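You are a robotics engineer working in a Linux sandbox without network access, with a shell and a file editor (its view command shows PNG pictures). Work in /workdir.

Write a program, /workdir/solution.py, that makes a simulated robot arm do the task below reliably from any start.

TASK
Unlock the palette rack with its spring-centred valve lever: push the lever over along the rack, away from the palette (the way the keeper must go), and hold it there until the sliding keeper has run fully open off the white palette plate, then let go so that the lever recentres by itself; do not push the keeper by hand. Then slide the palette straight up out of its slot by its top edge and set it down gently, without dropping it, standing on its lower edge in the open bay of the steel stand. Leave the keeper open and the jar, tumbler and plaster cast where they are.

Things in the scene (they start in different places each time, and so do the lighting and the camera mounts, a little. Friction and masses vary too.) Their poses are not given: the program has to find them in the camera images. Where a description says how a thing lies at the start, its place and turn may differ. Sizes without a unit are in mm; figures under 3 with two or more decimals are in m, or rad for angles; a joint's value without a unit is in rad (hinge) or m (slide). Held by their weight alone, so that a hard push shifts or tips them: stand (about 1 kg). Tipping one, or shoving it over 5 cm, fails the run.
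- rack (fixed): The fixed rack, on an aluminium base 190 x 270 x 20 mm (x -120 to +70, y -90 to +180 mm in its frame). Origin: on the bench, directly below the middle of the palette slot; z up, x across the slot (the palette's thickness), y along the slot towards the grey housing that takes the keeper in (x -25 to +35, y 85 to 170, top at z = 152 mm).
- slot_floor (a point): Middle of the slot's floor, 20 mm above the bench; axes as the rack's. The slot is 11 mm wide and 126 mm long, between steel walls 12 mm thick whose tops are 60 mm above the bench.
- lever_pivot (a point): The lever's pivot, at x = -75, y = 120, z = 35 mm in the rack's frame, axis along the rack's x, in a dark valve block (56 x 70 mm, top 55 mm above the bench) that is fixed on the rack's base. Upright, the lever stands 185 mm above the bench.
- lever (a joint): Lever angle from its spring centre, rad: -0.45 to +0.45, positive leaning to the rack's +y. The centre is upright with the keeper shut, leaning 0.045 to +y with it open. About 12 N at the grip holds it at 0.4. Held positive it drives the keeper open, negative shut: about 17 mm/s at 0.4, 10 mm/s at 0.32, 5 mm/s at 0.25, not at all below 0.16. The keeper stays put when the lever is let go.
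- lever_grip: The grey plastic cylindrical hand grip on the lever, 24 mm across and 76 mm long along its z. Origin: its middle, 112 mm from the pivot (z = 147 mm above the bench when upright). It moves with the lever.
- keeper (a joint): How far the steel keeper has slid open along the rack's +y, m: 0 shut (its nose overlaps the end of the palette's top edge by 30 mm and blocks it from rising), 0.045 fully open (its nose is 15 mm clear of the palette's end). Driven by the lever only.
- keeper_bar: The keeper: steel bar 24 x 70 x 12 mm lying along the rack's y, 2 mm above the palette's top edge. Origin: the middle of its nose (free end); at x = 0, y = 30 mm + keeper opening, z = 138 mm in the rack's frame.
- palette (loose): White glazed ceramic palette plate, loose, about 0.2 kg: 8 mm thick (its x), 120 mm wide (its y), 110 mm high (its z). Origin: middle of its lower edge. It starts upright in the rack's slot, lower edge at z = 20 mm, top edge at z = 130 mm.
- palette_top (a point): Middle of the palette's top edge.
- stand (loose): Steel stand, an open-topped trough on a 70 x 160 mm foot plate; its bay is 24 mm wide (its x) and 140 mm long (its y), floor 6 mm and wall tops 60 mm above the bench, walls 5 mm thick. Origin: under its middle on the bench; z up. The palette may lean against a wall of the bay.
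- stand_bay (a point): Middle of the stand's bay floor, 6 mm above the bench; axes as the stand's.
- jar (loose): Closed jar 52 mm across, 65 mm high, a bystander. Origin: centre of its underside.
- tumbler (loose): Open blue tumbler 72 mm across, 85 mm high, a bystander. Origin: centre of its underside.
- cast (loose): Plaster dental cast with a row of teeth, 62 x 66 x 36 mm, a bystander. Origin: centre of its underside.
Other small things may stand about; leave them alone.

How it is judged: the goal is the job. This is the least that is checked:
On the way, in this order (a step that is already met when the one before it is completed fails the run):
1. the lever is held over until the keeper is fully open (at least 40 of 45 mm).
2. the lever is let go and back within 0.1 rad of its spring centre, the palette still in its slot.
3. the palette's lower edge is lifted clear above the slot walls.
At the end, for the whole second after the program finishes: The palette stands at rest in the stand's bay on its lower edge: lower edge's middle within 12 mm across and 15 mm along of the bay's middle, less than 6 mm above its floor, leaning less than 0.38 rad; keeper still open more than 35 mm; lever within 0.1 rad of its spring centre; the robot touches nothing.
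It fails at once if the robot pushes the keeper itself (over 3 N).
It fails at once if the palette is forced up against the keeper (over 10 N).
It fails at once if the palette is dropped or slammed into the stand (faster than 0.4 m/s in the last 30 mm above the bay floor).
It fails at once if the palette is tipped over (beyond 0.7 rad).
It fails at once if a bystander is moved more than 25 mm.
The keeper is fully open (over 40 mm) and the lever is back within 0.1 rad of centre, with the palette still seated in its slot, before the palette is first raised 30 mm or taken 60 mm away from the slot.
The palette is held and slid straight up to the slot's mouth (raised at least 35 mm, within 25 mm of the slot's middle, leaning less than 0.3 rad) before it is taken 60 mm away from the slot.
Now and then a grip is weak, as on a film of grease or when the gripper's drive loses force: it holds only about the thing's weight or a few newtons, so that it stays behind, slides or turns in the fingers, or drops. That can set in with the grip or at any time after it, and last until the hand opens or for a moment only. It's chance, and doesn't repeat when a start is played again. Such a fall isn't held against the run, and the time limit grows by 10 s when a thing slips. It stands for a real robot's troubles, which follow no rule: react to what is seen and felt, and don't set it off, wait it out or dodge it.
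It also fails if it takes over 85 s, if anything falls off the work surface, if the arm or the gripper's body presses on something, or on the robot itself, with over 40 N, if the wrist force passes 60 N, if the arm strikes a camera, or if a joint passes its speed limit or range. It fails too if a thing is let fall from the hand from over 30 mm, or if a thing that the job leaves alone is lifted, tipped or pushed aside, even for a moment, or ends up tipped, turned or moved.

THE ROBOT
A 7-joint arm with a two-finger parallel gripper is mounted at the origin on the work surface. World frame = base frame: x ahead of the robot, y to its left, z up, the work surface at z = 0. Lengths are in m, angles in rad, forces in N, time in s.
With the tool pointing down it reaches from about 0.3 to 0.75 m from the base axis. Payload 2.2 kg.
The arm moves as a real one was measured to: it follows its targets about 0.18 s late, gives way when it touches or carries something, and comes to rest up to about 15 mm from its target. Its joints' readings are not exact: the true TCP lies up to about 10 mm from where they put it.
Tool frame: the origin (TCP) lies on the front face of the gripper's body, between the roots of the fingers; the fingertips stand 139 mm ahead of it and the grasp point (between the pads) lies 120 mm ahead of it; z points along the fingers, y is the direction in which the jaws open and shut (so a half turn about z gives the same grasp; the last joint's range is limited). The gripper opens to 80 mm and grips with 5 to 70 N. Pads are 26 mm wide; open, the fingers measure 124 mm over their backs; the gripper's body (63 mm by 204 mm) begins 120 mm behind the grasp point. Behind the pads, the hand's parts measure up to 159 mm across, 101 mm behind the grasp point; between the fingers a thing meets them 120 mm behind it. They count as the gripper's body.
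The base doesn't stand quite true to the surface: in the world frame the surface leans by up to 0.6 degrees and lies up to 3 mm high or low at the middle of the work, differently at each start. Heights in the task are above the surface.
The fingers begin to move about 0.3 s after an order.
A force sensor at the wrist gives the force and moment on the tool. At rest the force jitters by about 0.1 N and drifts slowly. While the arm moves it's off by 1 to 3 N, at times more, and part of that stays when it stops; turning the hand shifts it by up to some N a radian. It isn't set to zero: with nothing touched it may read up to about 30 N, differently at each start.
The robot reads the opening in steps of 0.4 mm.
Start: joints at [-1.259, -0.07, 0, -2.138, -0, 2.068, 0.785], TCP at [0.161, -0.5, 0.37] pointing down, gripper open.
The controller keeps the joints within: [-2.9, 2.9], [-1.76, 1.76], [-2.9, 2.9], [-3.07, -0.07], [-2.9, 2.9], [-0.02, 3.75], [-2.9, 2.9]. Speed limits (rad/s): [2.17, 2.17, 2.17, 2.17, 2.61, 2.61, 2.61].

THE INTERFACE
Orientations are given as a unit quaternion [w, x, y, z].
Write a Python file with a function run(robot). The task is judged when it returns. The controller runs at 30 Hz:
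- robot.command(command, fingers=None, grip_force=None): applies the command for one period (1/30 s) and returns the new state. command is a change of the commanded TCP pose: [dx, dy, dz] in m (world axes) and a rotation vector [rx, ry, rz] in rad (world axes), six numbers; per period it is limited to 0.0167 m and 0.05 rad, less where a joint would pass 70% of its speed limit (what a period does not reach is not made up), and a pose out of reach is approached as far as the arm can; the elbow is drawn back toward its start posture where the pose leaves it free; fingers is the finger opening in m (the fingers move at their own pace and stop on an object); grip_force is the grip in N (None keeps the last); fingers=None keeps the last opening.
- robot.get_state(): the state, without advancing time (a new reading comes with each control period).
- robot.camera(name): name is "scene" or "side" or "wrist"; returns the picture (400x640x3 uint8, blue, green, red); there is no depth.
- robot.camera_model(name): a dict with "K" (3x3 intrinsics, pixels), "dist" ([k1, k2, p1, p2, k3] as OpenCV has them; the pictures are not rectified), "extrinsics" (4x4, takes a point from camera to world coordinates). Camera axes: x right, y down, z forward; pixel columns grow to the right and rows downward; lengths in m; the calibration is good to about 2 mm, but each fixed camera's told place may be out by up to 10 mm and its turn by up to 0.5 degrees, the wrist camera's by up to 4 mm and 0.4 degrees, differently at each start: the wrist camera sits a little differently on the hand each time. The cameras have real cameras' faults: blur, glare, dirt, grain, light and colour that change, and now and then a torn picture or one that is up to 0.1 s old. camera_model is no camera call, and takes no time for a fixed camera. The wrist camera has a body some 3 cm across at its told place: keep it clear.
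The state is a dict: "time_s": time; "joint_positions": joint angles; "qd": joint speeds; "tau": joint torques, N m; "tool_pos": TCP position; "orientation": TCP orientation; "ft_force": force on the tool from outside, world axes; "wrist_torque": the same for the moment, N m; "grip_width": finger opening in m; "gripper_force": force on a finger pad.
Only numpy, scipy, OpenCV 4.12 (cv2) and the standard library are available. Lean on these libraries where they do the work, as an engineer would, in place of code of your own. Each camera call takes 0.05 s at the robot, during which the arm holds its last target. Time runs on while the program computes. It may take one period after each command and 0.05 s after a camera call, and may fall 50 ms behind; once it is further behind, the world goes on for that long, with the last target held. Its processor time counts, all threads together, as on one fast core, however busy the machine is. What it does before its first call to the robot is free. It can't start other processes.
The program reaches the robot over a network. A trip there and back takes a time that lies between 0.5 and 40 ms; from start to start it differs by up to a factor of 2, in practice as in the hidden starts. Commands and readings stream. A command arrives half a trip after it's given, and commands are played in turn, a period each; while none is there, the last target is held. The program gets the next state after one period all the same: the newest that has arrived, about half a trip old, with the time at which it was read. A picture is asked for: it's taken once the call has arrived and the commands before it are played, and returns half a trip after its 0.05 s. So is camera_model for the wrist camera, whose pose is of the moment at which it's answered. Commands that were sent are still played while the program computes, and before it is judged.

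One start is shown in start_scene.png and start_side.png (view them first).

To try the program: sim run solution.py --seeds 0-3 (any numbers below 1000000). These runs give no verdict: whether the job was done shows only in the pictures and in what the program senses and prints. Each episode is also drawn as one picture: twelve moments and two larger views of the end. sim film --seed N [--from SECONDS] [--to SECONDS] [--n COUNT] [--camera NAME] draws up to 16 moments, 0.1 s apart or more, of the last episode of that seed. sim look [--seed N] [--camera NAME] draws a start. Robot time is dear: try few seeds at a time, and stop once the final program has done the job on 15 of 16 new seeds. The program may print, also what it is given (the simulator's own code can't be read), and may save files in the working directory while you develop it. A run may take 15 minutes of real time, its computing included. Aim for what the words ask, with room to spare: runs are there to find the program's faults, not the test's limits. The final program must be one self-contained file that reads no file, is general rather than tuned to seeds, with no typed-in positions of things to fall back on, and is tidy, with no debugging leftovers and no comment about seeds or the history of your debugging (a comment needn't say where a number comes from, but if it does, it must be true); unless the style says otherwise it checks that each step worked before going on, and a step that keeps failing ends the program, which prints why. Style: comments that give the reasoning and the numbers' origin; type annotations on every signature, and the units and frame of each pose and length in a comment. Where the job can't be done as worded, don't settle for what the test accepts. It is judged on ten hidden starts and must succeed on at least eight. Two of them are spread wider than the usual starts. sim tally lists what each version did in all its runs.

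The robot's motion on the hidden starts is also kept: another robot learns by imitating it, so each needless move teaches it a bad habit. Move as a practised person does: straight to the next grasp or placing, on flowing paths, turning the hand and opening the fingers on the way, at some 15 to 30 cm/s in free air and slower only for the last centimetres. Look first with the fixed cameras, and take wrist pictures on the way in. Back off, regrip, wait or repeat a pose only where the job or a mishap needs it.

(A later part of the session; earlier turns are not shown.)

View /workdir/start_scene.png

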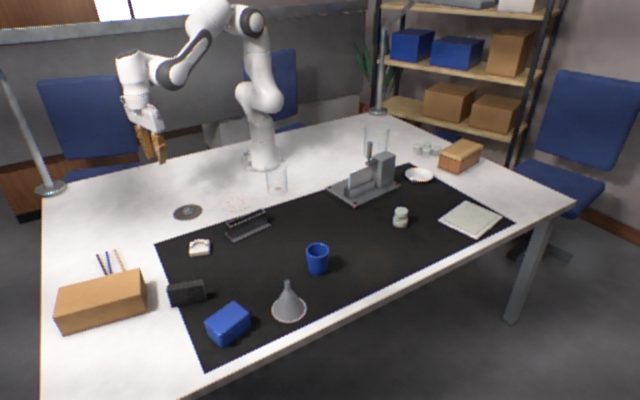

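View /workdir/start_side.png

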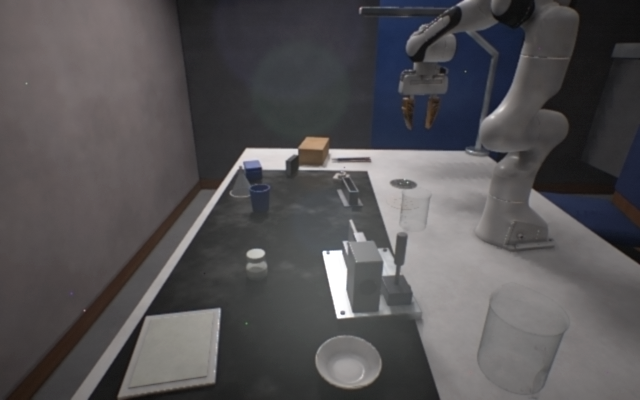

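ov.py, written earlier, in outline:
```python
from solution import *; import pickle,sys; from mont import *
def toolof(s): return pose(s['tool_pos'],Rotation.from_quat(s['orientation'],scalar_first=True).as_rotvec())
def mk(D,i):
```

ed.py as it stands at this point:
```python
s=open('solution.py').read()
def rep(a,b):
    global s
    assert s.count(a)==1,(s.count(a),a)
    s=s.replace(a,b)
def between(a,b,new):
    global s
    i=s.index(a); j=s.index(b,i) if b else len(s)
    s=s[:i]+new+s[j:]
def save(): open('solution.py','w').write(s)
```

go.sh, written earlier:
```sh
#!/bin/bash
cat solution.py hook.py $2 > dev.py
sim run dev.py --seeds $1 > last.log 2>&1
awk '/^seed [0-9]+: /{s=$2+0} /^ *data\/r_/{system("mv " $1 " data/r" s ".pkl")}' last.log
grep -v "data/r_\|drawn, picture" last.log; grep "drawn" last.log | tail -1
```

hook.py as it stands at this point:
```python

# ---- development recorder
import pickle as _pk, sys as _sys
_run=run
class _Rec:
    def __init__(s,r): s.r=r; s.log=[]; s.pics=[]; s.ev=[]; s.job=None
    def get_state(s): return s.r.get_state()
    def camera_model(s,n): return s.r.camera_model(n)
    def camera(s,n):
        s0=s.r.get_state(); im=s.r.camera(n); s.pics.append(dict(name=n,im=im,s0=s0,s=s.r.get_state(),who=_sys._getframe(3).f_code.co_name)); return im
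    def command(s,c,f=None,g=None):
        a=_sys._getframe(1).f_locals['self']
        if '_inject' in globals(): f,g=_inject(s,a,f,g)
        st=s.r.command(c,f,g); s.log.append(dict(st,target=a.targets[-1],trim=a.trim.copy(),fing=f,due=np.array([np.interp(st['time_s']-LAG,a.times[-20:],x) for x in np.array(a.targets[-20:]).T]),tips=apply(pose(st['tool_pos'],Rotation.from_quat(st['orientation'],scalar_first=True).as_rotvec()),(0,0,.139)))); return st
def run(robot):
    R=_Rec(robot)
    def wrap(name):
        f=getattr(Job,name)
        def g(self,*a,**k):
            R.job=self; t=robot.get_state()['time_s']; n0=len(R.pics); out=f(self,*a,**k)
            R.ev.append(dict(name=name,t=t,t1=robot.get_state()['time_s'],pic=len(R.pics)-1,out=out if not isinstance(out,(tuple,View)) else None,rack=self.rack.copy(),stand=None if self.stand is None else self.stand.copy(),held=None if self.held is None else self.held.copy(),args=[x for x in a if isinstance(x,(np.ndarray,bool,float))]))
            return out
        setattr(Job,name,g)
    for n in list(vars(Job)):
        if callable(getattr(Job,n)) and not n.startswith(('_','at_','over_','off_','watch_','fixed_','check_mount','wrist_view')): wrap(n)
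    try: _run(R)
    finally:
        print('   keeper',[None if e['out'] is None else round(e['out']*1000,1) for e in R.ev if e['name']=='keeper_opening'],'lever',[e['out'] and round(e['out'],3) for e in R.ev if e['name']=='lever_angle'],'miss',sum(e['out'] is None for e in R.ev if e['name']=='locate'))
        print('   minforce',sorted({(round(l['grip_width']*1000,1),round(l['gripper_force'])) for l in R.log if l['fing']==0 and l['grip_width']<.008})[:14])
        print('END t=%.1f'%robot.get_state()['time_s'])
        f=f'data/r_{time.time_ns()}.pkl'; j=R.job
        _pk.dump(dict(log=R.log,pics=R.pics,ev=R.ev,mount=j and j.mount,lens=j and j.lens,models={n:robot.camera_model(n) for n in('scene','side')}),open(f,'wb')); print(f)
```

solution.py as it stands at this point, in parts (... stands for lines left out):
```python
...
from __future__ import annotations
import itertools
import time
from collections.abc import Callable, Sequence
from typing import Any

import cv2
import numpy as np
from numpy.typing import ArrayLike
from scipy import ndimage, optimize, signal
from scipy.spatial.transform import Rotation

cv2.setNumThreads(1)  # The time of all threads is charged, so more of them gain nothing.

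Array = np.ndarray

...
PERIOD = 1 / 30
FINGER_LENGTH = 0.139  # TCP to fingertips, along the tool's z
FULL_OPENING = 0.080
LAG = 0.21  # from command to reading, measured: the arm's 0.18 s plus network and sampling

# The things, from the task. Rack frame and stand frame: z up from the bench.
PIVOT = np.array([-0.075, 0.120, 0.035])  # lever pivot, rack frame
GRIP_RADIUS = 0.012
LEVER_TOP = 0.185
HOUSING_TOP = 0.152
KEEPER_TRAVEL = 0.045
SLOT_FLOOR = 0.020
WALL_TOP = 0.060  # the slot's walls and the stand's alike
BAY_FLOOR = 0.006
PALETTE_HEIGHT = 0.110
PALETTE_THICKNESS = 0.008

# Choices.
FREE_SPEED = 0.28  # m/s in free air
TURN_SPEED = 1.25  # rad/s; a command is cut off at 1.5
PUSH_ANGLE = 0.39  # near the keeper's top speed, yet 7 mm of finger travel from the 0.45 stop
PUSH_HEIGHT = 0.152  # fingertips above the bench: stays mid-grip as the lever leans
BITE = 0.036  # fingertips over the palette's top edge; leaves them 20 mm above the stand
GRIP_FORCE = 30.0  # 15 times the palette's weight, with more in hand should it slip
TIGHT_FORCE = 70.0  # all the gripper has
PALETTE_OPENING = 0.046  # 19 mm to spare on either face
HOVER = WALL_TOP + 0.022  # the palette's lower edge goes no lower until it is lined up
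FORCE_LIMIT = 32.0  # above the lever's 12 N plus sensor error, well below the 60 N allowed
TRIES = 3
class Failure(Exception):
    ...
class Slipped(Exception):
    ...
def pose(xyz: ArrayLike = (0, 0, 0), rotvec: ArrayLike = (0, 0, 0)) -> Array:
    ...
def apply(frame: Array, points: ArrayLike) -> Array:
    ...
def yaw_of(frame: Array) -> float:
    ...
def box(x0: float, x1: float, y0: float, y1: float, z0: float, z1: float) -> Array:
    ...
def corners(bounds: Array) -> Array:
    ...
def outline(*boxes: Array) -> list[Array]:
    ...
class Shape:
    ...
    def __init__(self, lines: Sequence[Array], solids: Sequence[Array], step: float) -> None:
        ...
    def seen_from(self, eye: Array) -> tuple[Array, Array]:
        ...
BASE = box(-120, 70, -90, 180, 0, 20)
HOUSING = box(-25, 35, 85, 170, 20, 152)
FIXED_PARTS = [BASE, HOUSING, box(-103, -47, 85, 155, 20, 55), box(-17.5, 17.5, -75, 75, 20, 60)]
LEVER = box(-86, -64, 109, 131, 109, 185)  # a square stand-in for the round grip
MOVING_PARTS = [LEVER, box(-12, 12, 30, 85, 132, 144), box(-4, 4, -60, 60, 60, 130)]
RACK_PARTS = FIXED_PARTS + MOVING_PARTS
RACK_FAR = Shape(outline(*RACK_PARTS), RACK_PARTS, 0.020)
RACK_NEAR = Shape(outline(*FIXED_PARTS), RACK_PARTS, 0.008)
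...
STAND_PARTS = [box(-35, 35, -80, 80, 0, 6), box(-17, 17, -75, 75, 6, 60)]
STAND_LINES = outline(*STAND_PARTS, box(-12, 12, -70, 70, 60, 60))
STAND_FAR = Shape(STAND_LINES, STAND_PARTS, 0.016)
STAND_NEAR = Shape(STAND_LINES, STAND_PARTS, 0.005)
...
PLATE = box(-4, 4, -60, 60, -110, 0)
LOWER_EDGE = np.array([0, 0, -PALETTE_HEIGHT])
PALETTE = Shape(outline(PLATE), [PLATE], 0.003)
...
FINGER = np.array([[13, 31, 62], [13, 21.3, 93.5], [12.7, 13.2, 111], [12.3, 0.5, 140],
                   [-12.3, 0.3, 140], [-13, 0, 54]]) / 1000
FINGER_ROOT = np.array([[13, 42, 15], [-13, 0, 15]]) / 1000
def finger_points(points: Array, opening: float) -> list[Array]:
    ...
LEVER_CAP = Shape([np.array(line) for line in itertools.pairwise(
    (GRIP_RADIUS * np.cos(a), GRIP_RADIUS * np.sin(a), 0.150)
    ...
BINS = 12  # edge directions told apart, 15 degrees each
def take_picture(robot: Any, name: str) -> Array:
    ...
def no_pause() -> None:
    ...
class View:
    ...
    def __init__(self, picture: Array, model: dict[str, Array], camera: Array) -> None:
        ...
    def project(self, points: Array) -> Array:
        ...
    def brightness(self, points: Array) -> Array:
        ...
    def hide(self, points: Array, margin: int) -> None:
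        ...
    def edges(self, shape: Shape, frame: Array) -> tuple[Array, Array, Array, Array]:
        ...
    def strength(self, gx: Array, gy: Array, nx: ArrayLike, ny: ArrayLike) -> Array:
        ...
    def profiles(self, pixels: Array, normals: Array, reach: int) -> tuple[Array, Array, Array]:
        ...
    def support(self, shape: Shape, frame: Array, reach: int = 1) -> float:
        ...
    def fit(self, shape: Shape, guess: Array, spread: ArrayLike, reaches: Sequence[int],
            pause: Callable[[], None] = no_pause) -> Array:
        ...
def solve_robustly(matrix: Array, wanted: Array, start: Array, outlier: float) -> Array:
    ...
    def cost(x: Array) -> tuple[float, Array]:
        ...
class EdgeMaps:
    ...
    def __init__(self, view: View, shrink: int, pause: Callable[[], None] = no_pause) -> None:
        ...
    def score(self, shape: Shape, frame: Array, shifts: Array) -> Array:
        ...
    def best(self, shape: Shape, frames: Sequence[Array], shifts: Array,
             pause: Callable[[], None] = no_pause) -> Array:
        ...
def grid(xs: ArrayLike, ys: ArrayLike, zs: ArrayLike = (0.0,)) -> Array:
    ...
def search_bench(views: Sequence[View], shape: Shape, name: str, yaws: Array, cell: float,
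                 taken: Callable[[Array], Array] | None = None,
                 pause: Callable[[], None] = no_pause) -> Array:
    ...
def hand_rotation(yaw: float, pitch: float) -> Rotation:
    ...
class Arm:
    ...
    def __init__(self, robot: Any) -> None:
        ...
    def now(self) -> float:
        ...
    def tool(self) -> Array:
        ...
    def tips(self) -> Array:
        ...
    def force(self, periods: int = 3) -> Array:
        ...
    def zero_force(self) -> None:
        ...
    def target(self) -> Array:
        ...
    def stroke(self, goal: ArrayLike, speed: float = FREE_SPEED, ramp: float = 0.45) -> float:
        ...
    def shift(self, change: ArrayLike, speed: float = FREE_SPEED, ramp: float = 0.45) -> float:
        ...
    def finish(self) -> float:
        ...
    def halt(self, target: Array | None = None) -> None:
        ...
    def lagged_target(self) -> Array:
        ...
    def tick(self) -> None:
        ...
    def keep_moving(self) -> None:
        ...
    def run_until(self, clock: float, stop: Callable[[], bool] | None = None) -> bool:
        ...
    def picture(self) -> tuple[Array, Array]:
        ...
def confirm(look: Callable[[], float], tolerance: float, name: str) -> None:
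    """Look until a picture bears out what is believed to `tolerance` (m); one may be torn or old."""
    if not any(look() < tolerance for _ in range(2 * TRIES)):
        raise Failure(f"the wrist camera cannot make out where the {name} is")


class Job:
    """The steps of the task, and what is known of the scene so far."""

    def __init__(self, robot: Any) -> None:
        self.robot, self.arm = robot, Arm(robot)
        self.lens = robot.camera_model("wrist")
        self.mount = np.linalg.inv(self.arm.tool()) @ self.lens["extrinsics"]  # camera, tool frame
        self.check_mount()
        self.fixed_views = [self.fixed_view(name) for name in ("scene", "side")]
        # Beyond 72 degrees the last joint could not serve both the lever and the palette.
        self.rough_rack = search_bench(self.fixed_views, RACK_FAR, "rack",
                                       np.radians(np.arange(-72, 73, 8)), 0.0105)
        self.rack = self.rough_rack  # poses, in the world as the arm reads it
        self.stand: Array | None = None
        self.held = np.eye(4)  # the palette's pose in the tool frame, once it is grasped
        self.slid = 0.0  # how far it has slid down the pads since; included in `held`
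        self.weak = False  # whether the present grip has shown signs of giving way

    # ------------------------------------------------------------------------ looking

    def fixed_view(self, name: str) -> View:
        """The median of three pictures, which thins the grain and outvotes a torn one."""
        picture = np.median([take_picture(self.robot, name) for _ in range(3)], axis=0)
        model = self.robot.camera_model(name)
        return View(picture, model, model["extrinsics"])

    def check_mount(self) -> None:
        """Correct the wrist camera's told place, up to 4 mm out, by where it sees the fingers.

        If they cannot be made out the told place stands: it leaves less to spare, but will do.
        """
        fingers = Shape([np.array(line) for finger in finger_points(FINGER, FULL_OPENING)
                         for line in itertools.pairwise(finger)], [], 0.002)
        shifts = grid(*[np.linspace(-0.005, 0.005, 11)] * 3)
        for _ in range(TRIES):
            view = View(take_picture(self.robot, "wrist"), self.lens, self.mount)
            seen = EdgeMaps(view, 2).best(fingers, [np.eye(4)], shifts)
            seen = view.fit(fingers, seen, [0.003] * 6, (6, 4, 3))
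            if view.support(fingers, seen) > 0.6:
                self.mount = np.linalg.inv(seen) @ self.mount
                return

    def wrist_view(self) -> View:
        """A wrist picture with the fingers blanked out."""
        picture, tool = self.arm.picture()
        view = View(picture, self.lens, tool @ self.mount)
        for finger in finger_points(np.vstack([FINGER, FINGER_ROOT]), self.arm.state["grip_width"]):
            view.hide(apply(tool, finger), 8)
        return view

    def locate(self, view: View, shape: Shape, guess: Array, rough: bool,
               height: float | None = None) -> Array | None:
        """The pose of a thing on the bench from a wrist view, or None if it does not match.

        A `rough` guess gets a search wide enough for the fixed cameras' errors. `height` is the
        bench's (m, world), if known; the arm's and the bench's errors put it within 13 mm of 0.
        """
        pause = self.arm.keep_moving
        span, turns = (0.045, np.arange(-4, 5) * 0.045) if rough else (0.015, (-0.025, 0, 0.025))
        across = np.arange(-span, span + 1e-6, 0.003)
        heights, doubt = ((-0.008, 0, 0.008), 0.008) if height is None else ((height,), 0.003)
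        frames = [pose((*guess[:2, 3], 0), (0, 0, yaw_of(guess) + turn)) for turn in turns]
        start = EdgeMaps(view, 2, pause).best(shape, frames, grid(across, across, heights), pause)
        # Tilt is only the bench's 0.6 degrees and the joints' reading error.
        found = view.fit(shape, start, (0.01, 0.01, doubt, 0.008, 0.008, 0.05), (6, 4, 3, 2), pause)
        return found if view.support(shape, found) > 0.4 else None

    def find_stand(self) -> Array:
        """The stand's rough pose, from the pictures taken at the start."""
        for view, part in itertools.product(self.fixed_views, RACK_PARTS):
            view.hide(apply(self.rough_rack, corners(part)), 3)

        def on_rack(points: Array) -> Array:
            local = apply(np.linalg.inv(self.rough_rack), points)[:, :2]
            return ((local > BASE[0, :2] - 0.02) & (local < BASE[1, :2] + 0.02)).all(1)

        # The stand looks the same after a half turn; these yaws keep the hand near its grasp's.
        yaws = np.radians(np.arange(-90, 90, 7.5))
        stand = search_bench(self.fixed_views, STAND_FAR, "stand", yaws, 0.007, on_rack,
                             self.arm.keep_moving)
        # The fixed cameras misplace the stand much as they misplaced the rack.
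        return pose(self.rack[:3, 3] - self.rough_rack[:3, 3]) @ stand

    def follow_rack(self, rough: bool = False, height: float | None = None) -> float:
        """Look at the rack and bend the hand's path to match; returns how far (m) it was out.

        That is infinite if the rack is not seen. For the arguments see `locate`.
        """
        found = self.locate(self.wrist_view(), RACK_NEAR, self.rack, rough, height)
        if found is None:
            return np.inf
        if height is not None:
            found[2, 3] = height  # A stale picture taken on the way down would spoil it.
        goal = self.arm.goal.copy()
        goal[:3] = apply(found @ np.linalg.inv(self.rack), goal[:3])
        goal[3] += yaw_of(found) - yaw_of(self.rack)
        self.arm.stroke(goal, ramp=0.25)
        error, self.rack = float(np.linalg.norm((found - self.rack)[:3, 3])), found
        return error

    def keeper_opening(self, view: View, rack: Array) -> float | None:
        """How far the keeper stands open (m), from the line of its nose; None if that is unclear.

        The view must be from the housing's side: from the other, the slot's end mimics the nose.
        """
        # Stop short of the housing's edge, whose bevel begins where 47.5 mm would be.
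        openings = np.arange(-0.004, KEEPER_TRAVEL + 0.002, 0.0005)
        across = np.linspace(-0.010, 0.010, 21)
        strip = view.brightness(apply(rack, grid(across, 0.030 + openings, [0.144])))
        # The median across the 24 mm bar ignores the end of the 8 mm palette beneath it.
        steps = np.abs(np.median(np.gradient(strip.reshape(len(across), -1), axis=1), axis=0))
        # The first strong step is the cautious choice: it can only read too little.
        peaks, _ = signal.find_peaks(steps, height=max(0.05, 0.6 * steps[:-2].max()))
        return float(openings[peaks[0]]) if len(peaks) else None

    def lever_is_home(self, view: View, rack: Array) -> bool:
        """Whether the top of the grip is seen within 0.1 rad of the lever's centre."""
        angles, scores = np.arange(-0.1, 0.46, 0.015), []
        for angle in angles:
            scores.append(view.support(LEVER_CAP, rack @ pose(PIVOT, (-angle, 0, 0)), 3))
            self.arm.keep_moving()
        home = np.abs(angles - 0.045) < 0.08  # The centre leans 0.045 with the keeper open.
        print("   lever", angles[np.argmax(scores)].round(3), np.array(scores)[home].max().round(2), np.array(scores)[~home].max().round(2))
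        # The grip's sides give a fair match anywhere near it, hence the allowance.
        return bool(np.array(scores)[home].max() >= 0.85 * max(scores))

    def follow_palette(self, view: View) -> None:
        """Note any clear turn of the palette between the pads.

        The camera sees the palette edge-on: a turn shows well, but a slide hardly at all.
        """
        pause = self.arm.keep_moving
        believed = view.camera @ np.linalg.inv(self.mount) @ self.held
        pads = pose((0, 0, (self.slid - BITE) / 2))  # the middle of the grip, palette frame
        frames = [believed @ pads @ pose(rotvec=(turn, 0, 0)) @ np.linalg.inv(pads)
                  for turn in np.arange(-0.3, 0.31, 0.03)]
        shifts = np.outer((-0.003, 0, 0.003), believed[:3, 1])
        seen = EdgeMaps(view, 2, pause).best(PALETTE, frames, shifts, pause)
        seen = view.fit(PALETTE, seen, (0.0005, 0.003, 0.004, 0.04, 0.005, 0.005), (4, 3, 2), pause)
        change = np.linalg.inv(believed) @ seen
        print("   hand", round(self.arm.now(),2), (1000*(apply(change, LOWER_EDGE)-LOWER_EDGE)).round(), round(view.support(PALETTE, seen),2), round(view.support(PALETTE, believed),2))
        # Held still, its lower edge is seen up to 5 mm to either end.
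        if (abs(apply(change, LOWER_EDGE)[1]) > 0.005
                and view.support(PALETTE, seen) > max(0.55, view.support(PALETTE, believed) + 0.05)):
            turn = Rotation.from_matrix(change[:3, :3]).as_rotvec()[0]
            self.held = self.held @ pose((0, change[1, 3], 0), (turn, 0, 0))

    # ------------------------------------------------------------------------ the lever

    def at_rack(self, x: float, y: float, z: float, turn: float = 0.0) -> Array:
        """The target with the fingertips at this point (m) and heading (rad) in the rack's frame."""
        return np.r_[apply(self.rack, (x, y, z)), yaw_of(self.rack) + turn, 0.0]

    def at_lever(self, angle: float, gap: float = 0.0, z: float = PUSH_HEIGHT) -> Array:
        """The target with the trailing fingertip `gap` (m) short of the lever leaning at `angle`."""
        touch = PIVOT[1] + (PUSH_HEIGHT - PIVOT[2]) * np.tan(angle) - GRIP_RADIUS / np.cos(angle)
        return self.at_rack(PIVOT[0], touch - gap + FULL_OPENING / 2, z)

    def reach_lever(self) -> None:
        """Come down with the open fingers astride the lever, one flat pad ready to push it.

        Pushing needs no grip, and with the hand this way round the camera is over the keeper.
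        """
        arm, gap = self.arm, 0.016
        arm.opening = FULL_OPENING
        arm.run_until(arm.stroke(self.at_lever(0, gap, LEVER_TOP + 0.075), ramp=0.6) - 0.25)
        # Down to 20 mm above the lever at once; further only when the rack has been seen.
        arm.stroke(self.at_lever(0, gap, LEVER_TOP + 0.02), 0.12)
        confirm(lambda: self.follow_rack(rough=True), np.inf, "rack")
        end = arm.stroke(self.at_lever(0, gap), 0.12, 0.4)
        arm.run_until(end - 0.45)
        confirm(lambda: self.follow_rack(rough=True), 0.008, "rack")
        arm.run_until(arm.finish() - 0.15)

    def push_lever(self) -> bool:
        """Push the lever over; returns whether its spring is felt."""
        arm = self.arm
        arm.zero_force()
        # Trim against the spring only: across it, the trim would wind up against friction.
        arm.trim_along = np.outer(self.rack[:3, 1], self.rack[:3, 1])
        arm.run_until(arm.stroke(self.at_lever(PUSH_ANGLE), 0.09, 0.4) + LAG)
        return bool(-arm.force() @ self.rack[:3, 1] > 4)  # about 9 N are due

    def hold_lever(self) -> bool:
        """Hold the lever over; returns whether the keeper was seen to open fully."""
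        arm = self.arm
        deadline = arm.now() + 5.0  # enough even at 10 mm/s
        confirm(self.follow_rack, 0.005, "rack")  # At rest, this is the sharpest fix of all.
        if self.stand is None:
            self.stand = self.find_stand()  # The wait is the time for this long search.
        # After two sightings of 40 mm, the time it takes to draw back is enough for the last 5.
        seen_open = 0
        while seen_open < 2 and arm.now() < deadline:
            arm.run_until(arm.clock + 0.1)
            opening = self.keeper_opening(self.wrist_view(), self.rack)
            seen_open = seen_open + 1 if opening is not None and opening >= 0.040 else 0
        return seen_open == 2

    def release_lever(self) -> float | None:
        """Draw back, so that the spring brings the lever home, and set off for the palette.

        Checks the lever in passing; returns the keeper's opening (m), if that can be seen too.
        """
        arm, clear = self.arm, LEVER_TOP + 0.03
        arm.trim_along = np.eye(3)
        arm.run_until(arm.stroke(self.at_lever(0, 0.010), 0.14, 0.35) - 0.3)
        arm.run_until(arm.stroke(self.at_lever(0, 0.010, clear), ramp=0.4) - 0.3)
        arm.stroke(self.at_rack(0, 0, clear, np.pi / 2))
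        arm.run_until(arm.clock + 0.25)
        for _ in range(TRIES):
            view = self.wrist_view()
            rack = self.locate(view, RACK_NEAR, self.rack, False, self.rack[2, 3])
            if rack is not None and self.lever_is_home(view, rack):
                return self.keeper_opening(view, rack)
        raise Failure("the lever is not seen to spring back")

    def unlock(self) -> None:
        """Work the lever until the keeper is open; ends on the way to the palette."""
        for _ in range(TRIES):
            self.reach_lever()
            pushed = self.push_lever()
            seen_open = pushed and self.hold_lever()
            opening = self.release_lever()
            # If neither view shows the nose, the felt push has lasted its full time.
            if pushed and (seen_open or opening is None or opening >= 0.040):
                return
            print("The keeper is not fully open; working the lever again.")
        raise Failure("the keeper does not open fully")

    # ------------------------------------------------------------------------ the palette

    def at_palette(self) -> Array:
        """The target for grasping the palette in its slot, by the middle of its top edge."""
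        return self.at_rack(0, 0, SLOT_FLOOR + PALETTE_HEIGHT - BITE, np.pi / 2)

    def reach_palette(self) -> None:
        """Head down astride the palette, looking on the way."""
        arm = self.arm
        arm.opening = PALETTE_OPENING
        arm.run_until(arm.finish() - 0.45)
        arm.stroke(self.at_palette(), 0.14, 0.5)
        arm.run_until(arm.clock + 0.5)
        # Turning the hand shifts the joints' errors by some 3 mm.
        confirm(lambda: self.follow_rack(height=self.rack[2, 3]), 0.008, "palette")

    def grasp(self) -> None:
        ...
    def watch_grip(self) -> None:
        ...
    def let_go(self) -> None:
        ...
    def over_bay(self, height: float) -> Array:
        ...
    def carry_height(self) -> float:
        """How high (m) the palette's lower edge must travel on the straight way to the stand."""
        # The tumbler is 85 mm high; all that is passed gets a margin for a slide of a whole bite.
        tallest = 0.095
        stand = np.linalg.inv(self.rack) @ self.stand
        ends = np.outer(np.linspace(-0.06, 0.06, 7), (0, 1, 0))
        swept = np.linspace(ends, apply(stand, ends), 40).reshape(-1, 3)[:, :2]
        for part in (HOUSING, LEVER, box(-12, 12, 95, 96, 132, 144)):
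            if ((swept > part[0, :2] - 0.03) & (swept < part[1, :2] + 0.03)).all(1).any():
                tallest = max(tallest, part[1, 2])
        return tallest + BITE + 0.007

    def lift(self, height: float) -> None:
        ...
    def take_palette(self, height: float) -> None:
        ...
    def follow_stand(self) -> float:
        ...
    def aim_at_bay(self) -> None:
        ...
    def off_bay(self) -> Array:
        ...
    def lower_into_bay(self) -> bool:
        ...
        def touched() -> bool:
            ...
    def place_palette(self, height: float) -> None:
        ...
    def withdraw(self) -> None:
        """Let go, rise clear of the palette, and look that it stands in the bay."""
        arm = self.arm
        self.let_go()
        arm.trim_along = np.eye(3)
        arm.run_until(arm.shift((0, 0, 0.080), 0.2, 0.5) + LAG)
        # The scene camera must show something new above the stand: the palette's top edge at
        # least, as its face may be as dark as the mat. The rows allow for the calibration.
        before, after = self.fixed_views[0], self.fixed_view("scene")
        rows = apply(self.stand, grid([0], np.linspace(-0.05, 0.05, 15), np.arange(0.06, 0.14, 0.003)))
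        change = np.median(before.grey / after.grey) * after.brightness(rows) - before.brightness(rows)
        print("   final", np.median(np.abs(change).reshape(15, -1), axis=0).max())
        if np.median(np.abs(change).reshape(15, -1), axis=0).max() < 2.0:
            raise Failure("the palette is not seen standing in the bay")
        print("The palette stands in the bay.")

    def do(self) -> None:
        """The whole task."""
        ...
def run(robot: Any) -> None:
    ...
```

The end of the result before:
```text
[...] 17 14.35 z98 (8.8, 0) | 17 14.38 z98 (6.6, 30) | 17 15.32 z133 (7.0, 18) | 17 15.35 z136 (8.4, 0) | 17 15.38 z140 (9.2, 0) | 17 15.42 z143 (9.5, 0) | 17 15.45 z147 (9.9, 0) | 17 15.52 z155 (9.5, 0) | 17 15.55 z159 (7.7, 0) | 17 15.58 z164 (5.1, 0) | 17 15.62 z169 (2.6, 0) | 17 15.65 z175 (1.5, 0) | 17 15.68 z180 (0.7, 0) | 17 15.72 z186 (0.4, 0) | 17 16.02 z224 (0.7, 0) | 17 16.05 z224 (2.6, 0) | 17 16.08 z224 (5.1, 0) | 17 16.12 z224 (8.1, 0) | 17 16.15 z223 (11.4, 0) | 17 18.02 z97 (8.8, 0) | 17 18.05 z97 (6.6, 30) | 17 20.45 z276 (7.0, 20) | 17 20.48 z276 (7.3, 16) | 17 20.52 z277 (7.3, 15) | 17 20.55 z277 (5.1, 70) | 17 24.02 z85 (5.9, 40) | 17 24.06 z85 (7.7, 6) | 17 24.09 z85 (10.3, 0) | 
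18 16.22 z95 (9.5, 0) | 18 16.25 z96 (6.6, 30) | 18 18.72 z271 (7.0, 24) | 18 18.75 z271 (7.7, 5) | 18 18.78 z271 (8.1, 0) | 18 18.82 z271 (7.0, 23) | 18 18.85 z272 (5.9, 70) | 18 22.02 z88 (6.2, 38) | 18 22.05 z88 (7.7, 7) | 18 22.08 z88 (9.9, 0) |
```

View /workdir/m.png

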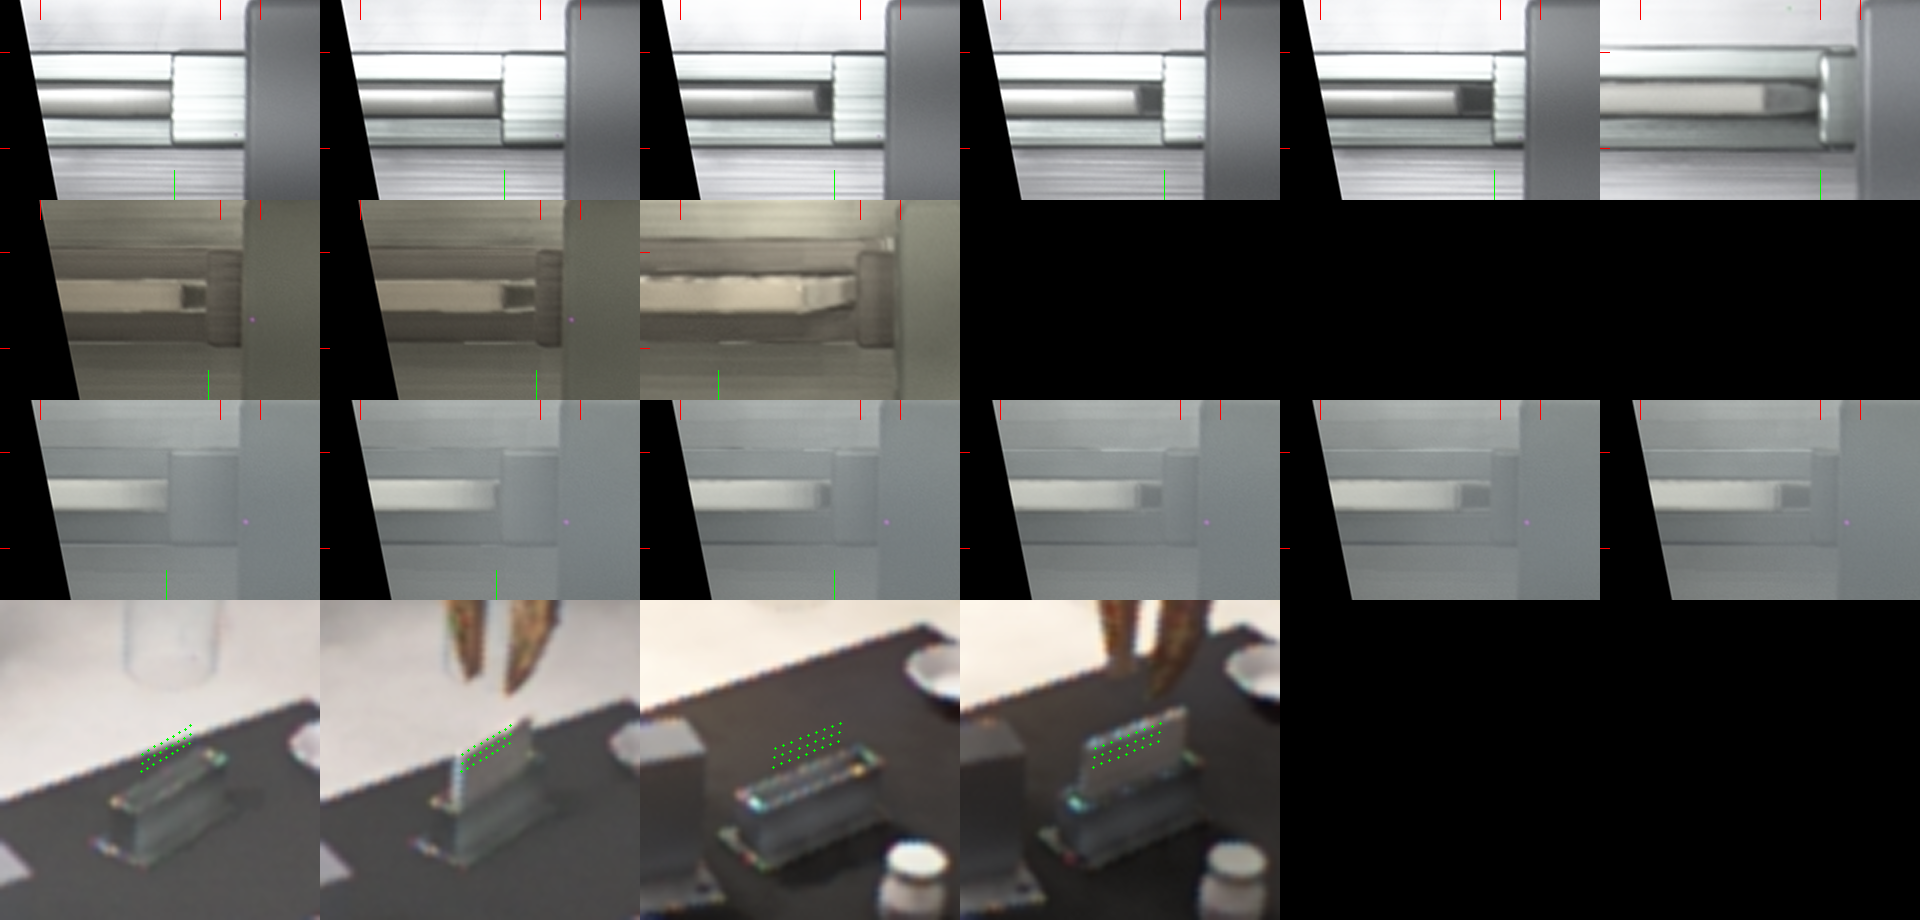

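```bash
cd /workdir; cat > t10.py <<'E'
from ov import *
np.set_printoptions(precision=2,suppress=True,linewidth=250)
o=np.arange(.02,.0465,.0005); ac=np.linspace(-.01,.01,21)
def strip(v,rack):
    st=v.brightness(apply(rack,grid(ac,.03+o,[.144]))).reshape(21,-1); return np.gradient(st,axis=1)
for s in map(int,sys.argv[1:]):
    D=pickle.load(open(f'data/r{s}.pkl','rb')); h=[e for e in D['ev'] if e['name']=='hold_lever'][0]; rack=h['rack']
    I=[i for i,p in enumerate(D['pics']) if p['name']=='wrist' and h['t']<=p['s0']['time_s']<h['t1']]
    K={e['pic']:e['out'] for e in D['ev'] if e['name']=='keeper_opening'}
    g0=strip(mk(D,I[0])[0],rack); out=[]
    for i in I[1:11]:
        d=np.abs(strip(mk(D,i)[0],rack)-g0).mean(0)
        out.append('%s:%.3f'%(K.get(i) and '%.0f'%(K[i]*1000),d[(o>.0409)&(o<.0451)].max()))
    print(s,'g %.3f'%np.median(np.abs(g0)),*out)
for s in map(int,sys.argv[1:]):
    D=pickle.load(open(f'data/r{s}.pkl','rb')); st=D['ev'][-1]['stand']; m=D['models']['scene']
    S=[cv2.cvtColor(p['im'],6) for p in D['pics'] if p['name']=='scene']
    b,a=View(np.median(S[:3],0),m,m['extrinsics']),View(np.median(S[-3:],0),m,m['extrinsics']); o=[]
    for T in(st,st@pose((.2,0,0)),st@pose((0.05,.17,0))):
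        rows=apply(T,grid([0],np.linspace(-.05,.05,15),np.arange(.05,.14,.003))); ch=(np.median(b.grey/a.grey)*a.brightness(rows)-b.brightness(rows)).reshape(15,-1); o.append(round(float(np.ptp(np.median(ch,0))),1))
    print(s,o,end='; ')
E
python3 t10.py $(seq 4 18)
```

```text
4 g 0.015 40:0.100 42:0.281 45:0.228
5 g 0.020 40:0.059 42:0.382 44:0.339
6 g 0.024 34:0.036 37:0.033 40:0.037 42:0.519 44:0.458
7 g 0.010 28:0.026 30:0.029 32:0.031 35:0.031 39:0.034 41:0.609 44:0.540
8 g 0.014 28:0.037 31:0.040 34:0.040 36:0.034 38:0.034 40:0.418 42:0.587 44:0.561
9 g 0.019 39:0.023 41:0.820 44:0.773
10 g 0.014 28:0.020 32:0.014 36:0.014 40:0.034 42:0.453 44:0.384
11 g 0.015 26:0.019 29:0.021 32:0.021 34:0.021 37:0.020 40:0.245 42:0.674 44:0.663
12 g 0.016 31:0.020 34:0.030 37:0.023 39:0.033 41:1.162 42:1.089
13 g 0.023 34:0.019 37:0.024 39:0.041 41:0.912 43:0.903
14 g 0.008 24:0.011 27:0.014 31:0.013 34:0.018 37:0.016 39:0.014 42:0.632 44:0.572
15 g 0.007 37:0.013 40:0.039 42:0.727 44:0.722
16 g 0.011 28:0.046 31:0.039 34:0.039 36:0.047 39:0.037 41:1.109 44:1.153
17 g 0.012 42:0.204 44:0.182
18 g 0.010 32:0.023 34:0.022 39:0.022 None:0.069 None:0.082 None:0.084 None:0.080 None:0.074 None:0.074 None:0.079
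4 [5.8, 1.7, 0.2]; 5 [4.5, 0.3, 0.5]; 6 [5.6, 1.0, 1.3]; 7 [6.9, 0.0, 0.0]; 8 [7.7, 1.6, 0.9]; 9 [8.5, 0.2, 0.1]; 10 [6.4, 0.1, 0.1]; 11 [6.0, 1.6, 1.3]; 12 [4.4, 0.1, 0.8]; 13 [6.1, 0.2, 0.2]; 14 [7.1, 1.5, 0.4]; 15 [6.3, 0.1, 0.3]; 16 [2.4, 1.2, 0.6]; 17 [5.5, 0.1, 0.9]; 18 [3.3, 0.4, 0.7];
```

```bash
cd /workdir; python3 - <<'E'
from ed import *
import re
rep("from scipy import ndimage, optimize, signal","from scipy import ndimage, optimize")
between("    def keeper_opening","    def lever_is_home",'''    def keeper_track(self) -> Array:
        """Brightness steps along the last of the keeper's track, from a new wrist picture.

        Rows run across the bar; columns are the places of its nose at TRACK's openings.
        """
        across = np.linspace(-0.010, 0.010, 21)
        points = grid(across, 0.030 + TRACK, [0.144])  # on the plane of its top face, rack frame
        strip = self.wrist_view().brightness(apply(self.rack, points))
        return np.gradient(strip.reshape(len(across), -1), axis=1)

    def keeper_is_open(self) -> bool:
        """Whether the keeper's nose has come to 41 mm or more.

        In flat light the nose itself is faint, but the plain bar looks the same wherever it
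        still lies: so where the track looks different from before, the nose has passed.
        """
        change = np.abs(self.keeper_track() - self.shut_track).mean(axis=0)
        print("   k %.3f/%.3f" % (change[TRACK >= 0.041].max(), np.median(change)), end="")
        # Grain alone was measured at under 0.05, the faintest nose at 0.07.
        return bool(change[TRACK >= 0.041].max() > max(0.05, 2.5 * np.median(change)))

''')
rep("KEEPER_TRAVEL = 0.045\n","TRACK = np.linspace(0.020, 0.045, 51)  # keeper openings that are watched, up to fully open\n")
rep("""        self.held = np.eye(4)""","""        self.shut_track: Array | None = None  # keeper_track before the keeper has got that far
        self.held = np.eye(4)""")
between("        if self.stand is None:","    # ------------------------------------------------------------------------ the palette",'''        if self.stand is None:
            self.shut_track = self.keeper_track()
            self.stand = self.find_stand()  # The wait is the time for this long search.
        # By the second sighting and the start of the way back, it has run the last 5 mm too.
        sightings = 0
        while sightings < 2 and arm.now() < deadline:
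            arm.run_until(arm.clock + 0.1)
            sightings = sightings + 1 if self.keeper_is_open() else 0
        return sightings == 2

    def release_lever(self) -> None:
        """Draw back, so that the spring brings the lever home, and rise clear of it."""
        arm = self.arm
        arm.trim_along = np.eye(3)
        arm.run_until(arm.stroke(self.at_lever(0, 0.010), 0.14, 0.35) - 0.3)
        arm.run_until(arm.stroke(self.at_lever(0, 0.010, OVER_RACK), ramp=0.4) - 0.3)

    def unlock(self) -> None:
        """Work the lever until the keeper is open."""
        for _ in range(TRIES):
            self.reach_lever()
            opened = self.push_lever() and self.hold_lever()
            self.release_lever()
            if opened:
                return
            print("The keeper was not seen to open; working the lever again.")
        raise Failure("the keeper does not open")

''')
between("    def lever_is_home","        angles, scores",'''    def lever_is_home(self) -> bool:
        """Whether a new wrist picture shows the top of the grip within 0.08 rad of its centre."""
        view = self.wrist_view()
        rack = self.locate(view, RACK_NEAR, self.rack, rough=False, height=self.rack[2, 3])
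        if rack is None:
            return False
''')
rep('''        """Head down astride the palette, looking on the way."""
        arm = self.arm
        arm.opening = PALETTE_OPENING
''','''        """Swing over and down astride the palette, with a look at the lever in leaving."""
        arm = self.arm
        arm.stroke(self.at_rack(0, 0, OVER_RACK, np.pi / 2))
        arm.run_until(arm.clock + 0.25)
        if not any(self.lever_is_home() for _ in range(TRIES)):
            raise Failure("the lever is not seen to spring back")
        arm.opening = PALETTE_OPENING
''')
rep("HOVER =","OVER_RACK = LEVER_TOP + 0.030  # fingertips above the bench, crossing from lever to palette\nHOVER =")
between("        # The scene camera must show","        print(\"The palette stands",'''        # The scene camera must show something new above the stand: the palette's top edge at
        # least, as its face may be as dark as the mat. The rows allow for the calibration.
        before, after = self.fixed_views[0], self.fixed_view("scene")
        along, up = np.linspace(-0.05, 0.05, 15), np.arange(0.05, 0.14, 0.003)
        points = apply(self.stand, grid([0], along, up))
        exposure = np.median(before.grey / after.grey)
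        change = exposure * after.brightness(points) - before.brightness(points)
        print("   final", np.ptp(np.median(change.reshape(len(along), -1), axis=0)))
        # From row to row, the arm's shadow was measured to make up to 1.7, the palette 2.4 or more.
        if np.ptp(np.median(change.reshape(len(along), -1), axis=0)) < 2.0:
            raise Failure("the palette is not seen standing in the bay")
''')
rep("HOUSING_TOP = 0.152\n","")
rep("(HOUSING, LEVER, box(-12, 12, 95, 96, 132, 144))","(HOUSING, LEVER)")
save()
E
sed -i "/print('   keeper'/d" hook.py; sed -i "s/^        print('END t=%.1f'%robot.get_state()\['time_s'\])/        print('END t=%.1f'%robot.get_state()['time_s'],'locates',sum(e['name']=='locate' for e in R.ev),'miss',sum(e['out'] is None for e in R.ev if e['name']=='locate'))/" hook.py; ./go.sh 19-24; sed -n 1,175p solution.py
```

```text
seed 19: ran (22.4 s, 0.73 s of it while the program computed)
  peaks (forces smoothed over 0.04 s; joint_speed as a share of its limit): {'wrist_N': 10.21, 'joint_speed': 0.58}
  printed:
       k 0.015/0.014   k 0.500/0.014   k 0.922/0.015   lever 0.05 0.66 0.46
       landed [ 1.  -0.2  8.6] [-0.4 -0.2  4.6]
       final 5.4157434
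    The palette stands in the bay.
       minforce [(6.6, 30)]
    END t=21.0 locates 7 miss 0
seed 20: ran (22.44 s, 0.72 s of it while the program computed)
  peaks (forces smoothed over 0.04 s; joint_speed as a share of its limit): {'wrist_N': 9.04, 'joint_speed': 0.58}
  printed:
       k 0.020/0.027   k 0.166/0.035   k 0.607/0.039   lever 0.05 0.8 0.55
       landed [1.6 0.1 2.3] [-1.2  0.7  4.2]
       final 3.649497
    The palette stands in the bay.
       minforce [(6.6, 30)]
    END t=21.1 locates 7 miss 0
seed 21: ran (23.09 s, 0.85 s of it while the program computed)
  peaks (forces smoothed over 0.04 s; joint_speed as a share of its limit): {'wrist_N': 9.64, 'joint_speed': 0.58}
  printed:
       k 0.014/0.028   k 0.185/0.024   k 0.501/0.030   lever 0.05 0.87 0.37
       landed [1.6 0.6 6.2] [-0.6 -0.5  4. ]
       final 4.355915
    The palette stands in the bay.
       minforce [(6.6, 30)]
    END t=21.7 locates 7 miss 0
seed 22: ran (22.67 s, 0.8 s of it while the program computed)
  peaks (forces smoothed over 0.04 s; joint_speed as a share of its limit): {'wrist_N': 10.17, 'joint_speed': 0.58}
  printed:
       k 0.020/0.020   k 0.603/0.020   k 0.503/0.022   lever 0.05 0.83 0.61
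       landed [ 1.8 -2.7  5.2] [-1.7  0.2  3.7]
       final 6.7856407
    The palette stands in the bay.
       minforce [(6.6, 30)]
    END t=21.4 locates 7 miss 0
seed 23: ran (24.02 s, 1.02 s of it while the program computed)
  peaks (forces smoothed over 0.04 s; joint_speed as a share of its limit): {'wrist_N': 9.43, 'joint_speed': 0.6}
  printed:
       k 0.013/0.011   k 0.011/0.015   k 0.041/0.017   k 0.630/0.016   k 0.594/0.024   lever 0.05 0.82 0.42
       landed [ 1.5 -0.   7.8] [-0.8  1.6  4. ]
       final 9.649376
    The palette stands in the bay.
       minforce [(6.6, 30)]
    END t=22.7 locates 8 miss 0
seed 24: ran (22.75 s, 1.17 s of it while the program computed)
  peaks (forces smoothed over 0.04 s; joint_speed as a share of its limit): {'wrist_N': 9.79, 'joint_speed': 0.56}
  printed:
       k 0.287/0.034   k 0.625/0.041   lever 0.05 0.77 0.58
       landed [2.  1.  7.5] [-1.4 -0.1  4.1]
       final 4.484436
    The palette stands in the bay.
       minforce [(6.6, 30), (7.7, 3)]
    END t=21.4 locates 7 miss 0
6 run
seed 24 drawn, picture: /workdir/pics/film_48_24.png
"""Unlock the palette rack with its lever, then move the palette to the stand.

Things are found by matching wire-frame models, built from the task's dimensions, to the edges
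in the pictures: steel looks anything from black to white, but its edges stay put. The fixed
cameras give a rough place and the wrist camera sharpens it on the way in.

Lengths are in m, angles in rad, forces in N and times in s unless a comment says otherwise.
A "pose" is a 4x4 matrix taking points from a thing's frame to the world, or to the frame named.
"""
from __future__ import annotations

import itertools
import time
from collections.abc import Callable, Sequence
from typing import Any

import cv2
import numpy as np
from numpy.typing import ArrayLike
from scipy import ndimage, optimize
from scipy.spatial.transform import Rotation

cv2.setNumThreads(1)  # The time of all threads is charged, so more of them gain nothing.

Array = np.ndarray

# The robot, from its description.
PERIOD = 1 / 30
FINGER_LENGTH = 0.139  # TCP to fingertips, along the tool's z
FULL_OPENING = 0.080
LAG = 0.21  # from command to reading, measured: the arm's 0.18 s plus network and sampling

# The things, from the task. Rack frame and stand frame: z up from the bench.
PIVOT = np.array([-0.075, 0.120, 0.035])  # lever pivot, rack frame
GRIP_RADIUS = 0.012
LEVER_TOP = 0.185
TRACK = np.linspace(0.020, 0.045, 51)  # keeper openings that are watched, up to fully open
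SLOT_FLOOR = 0.020
WALL_TOP = 0.060  # the slot's walls and the stand's alike
BAY_FLOOR = 0.006
PALETTE_HEIGHT = 0.110
PALETTE_THICKNESS = 0.008

# Choices.
FREE_SPEED = 0.28  # m/s in free air
TURN_SPEED = 1.25  # rad/s; a command is cut off at 1.5
PUSH_ANGLE = 0.39  # near the keeper's top speed, yet 7 mm of finger travel from the 0.45 stop
PUSH_HEIGHT = 0.152  # fingertips above the bench: stays mid-grip as the lever leans
BITE = 0.036  # fingertips over the palette's top edge; leaves them 20 mm above the stand
GRIP_FORCE = 30.0  # 15 times the palette's weight, with more in hand should it slip
TIGHT_FORCE = 70.0  # all the gripper has
PALETTE_OPENING = 0.046  # 19 mm to spare on either face
OVER_RACK = LEVER_TOP + 0.030  # fingertips above the bench, crossing from lever to palette
HOVER = WALL_TOP + 0.022  # the palette's lower edge goes no lower until it is lined up
FORCE_LIMIT = 32.0  # above the lever's 12 N plus sensor error, well below the 60 N allowed
TRIES = 3


class Failure(Exception):
    """A step cannot be done; the message says why."""


class Slipped(Exception):
    """The grip on the palette has given way."""


# ---------------------------------------------------------------------------- geometry


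def pose(xyz: ArrayLike = (0, 0, 0), rotvec: ArrayLike = (0, 0, 0)) -> Array:
    """The pose with this origin (m) and rotation vector (rad)."""
    matrix = np.eye(4)
    matrix[:3, :3] = Rotation.from_rotvec(rotvec).as_matrix()
    matrix[:3, 3] = xyz
    return matrix


def apply(frame: Array, points: ArrayLike) -> Array:
    """Points (m) given in `frame`, expressed in that pose's parent frame."""
    return np.asarray(points) @ frame[:3, :3].T + frame[:3, 3]


def yaw_of(frame: Array) -> float:
    """Heading of a pose's x axis about the world's z, rad."""
    return float(np.arctan2(frame[1, 0], frame[0, 0]))


def box(x0: float, x1: float, y0: float, y1: float, z0: float, z1: float) -> Array:
    """Low and high corner (m) of a box whose bounds are given in mm."""
    return np.array([[x0, y0, z0], [x1, y1, z1]]) / 1000


def corners(bounds: Array) -> Array:
    """The corners of a box, m."""
    return np.unique(list(itertools.product(*bounds.T)), axis=0)


def outline(*boxes: Array) -> list[Array]:
    """The edges of boxes as pairs of end points, m. A flat box gives a rectangle."""
    return [np.array([a, b]) for bounds in boxes
            for a, b in itertools.combinations(corners(bounds), 2) if np.sum(a != b) == 1]


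class Shape:
    """A wire frame sampled every `step`, with the boxes that can hide it (m, own frame)."""

    def __init__(self, lines: Sequence[Array], solids: Sequence[Array], step: float) -> None:
        points, directions = [], []
        for start, end in lines:
            length = np.linalg.norm(end - start)
            count = round(length / step)
            for share in (np.arange(count) + 0.5) / max(count, 1):
                points.append(start + share * (end - start))
                directions.append((end - start) / length)
        self.points, self.directions = np.array(points), np.array(directions)
        # Shrunk by 0.2 mm, so that a box does not hide the edges on its own surface.
        self.solids = np.reshape(solids, (-1, 2, 3)) + np.array([[2e-4], [-2e-4]])

    def seen_from(self, eye: Array) -> tuple[Array, Array]:
        """Samples and their directions in sight of `eye` (own frame), by the ray-slab test."""
        points = self.points[:, None]
        ray = eye - points + 1e-12
        low, high = (self.solids[:, 0] - points) / ray, (self.solids[:, 1] - points) / ray
        enter, leave = np.minimum(low, high).max(2), np.maximum(low, high).min(2)
        seen = ~((enter < leave) & (leave > 0)).any(1)
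        return self.points[seen], self.directions[seen]


# Rack frame. The slot's 12 mm end walls were checked against pictures.
BASE = box(-120, 70, -90, 180, 0, 20)
HOUSING = box(-25, 35, 85, 170, 20, 152)
FIXED_PARTS = [BASE, HOUSING, box(-103, -47, 85, 155, 20, 55), box(-17.5, 17.5, -75, 75, 20, 60)]
LEVER = box(-86, -64, 109, 131, 109, 185)  # a square stand-in for the round grip
MOVING_PARTS = [LEVER, box(-12, 12, 30, 85, 132, 144), box(-4, 4, -60, 60, 60, 130)]
RACK_PARTS = FIXED_PARTS + MOVING_PARTS
RACK_FAR = Shape(outline(*RACK_PARTS), RACK_PARTS, 0.020)
RACK_NEAR = Shape(outline(*FIXED_PARTS), RACK_PARTS, 0.008)

# Stand frame: foot plate, trough, and the rim of the bay.
STAND_PARTS = [box(-35, 35, -80, 80, 0, 6), box(-17, 17, -75, 75, 6, 60)]
STAND_LINES = outline(*STAND_PARTS, box(-12, 12, -70, 70, 60, 60))
STAND_FAR = Shape(STAND_LINES, STAND_PARTS, 0.016)
STAND_NEAR = Shape(STAND_LINES, STAND_PARTS, 0.005)

# Palette frame: the task's axes, but with the origin in the middle of the top edge.
PLATE = box(-4, 4, -60, 60, -110, 0)
LOWER_EDGE = np.array([0, 0, -PALETTE_HEIGHT])
PALETTE = Shape(outline(PLATE), [PLATE], 0.003)

# One finger's outline as the wrist camera sees it, measured in pictures: tool frame, with y
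# counted outward from the pad. It runs down the back, across the tip and up the pad's far edge.
FINGER = np.array([[13, 31, 62], [13, 21.3, 93.5], [12.7, 13.2, 111], [12.3, 0.5, 140],
                   [-12.3, 0.3, 140], [-13, 0, 54]]) / 1000
FINGER_ROOT = np.array([[13, 42, 15], [-13, 0, 15]]) / 1000


def finger_points(points: Array, opening: float) -> list[Array]:
    """Points of one finger (see FINGER) on both fingers at this opening; m, tool frame."""
    return [(points + (0, opening / 2, 0)) * (1, side, 1) for side in (-1, 1)]


# Rim of the grip's top, 150 mm from the pivot; lever frame (origin at the pivot, z along it).
LEVER_CAP = Shape([np.array(line) for line in itertools.pairwise(
    (GRIP_RADIUS * np.cos(a), GRIP_RADIUS * np.sin(a), 0.150)
    for a in np.linspace(0, 2 * np.pi, 25))], [], 0.003)


# ---------------------------------------------------------------------------- vision

BINS = 12  # edge directions told apart, 15 degrees each


def take_picture(robot: Any, name: str) -> Array:
    """A grey picture from the named camera."""
    return cv2.cvtColor(robot.camera(name), cv2.COLOR_BGR2GRAY)
```

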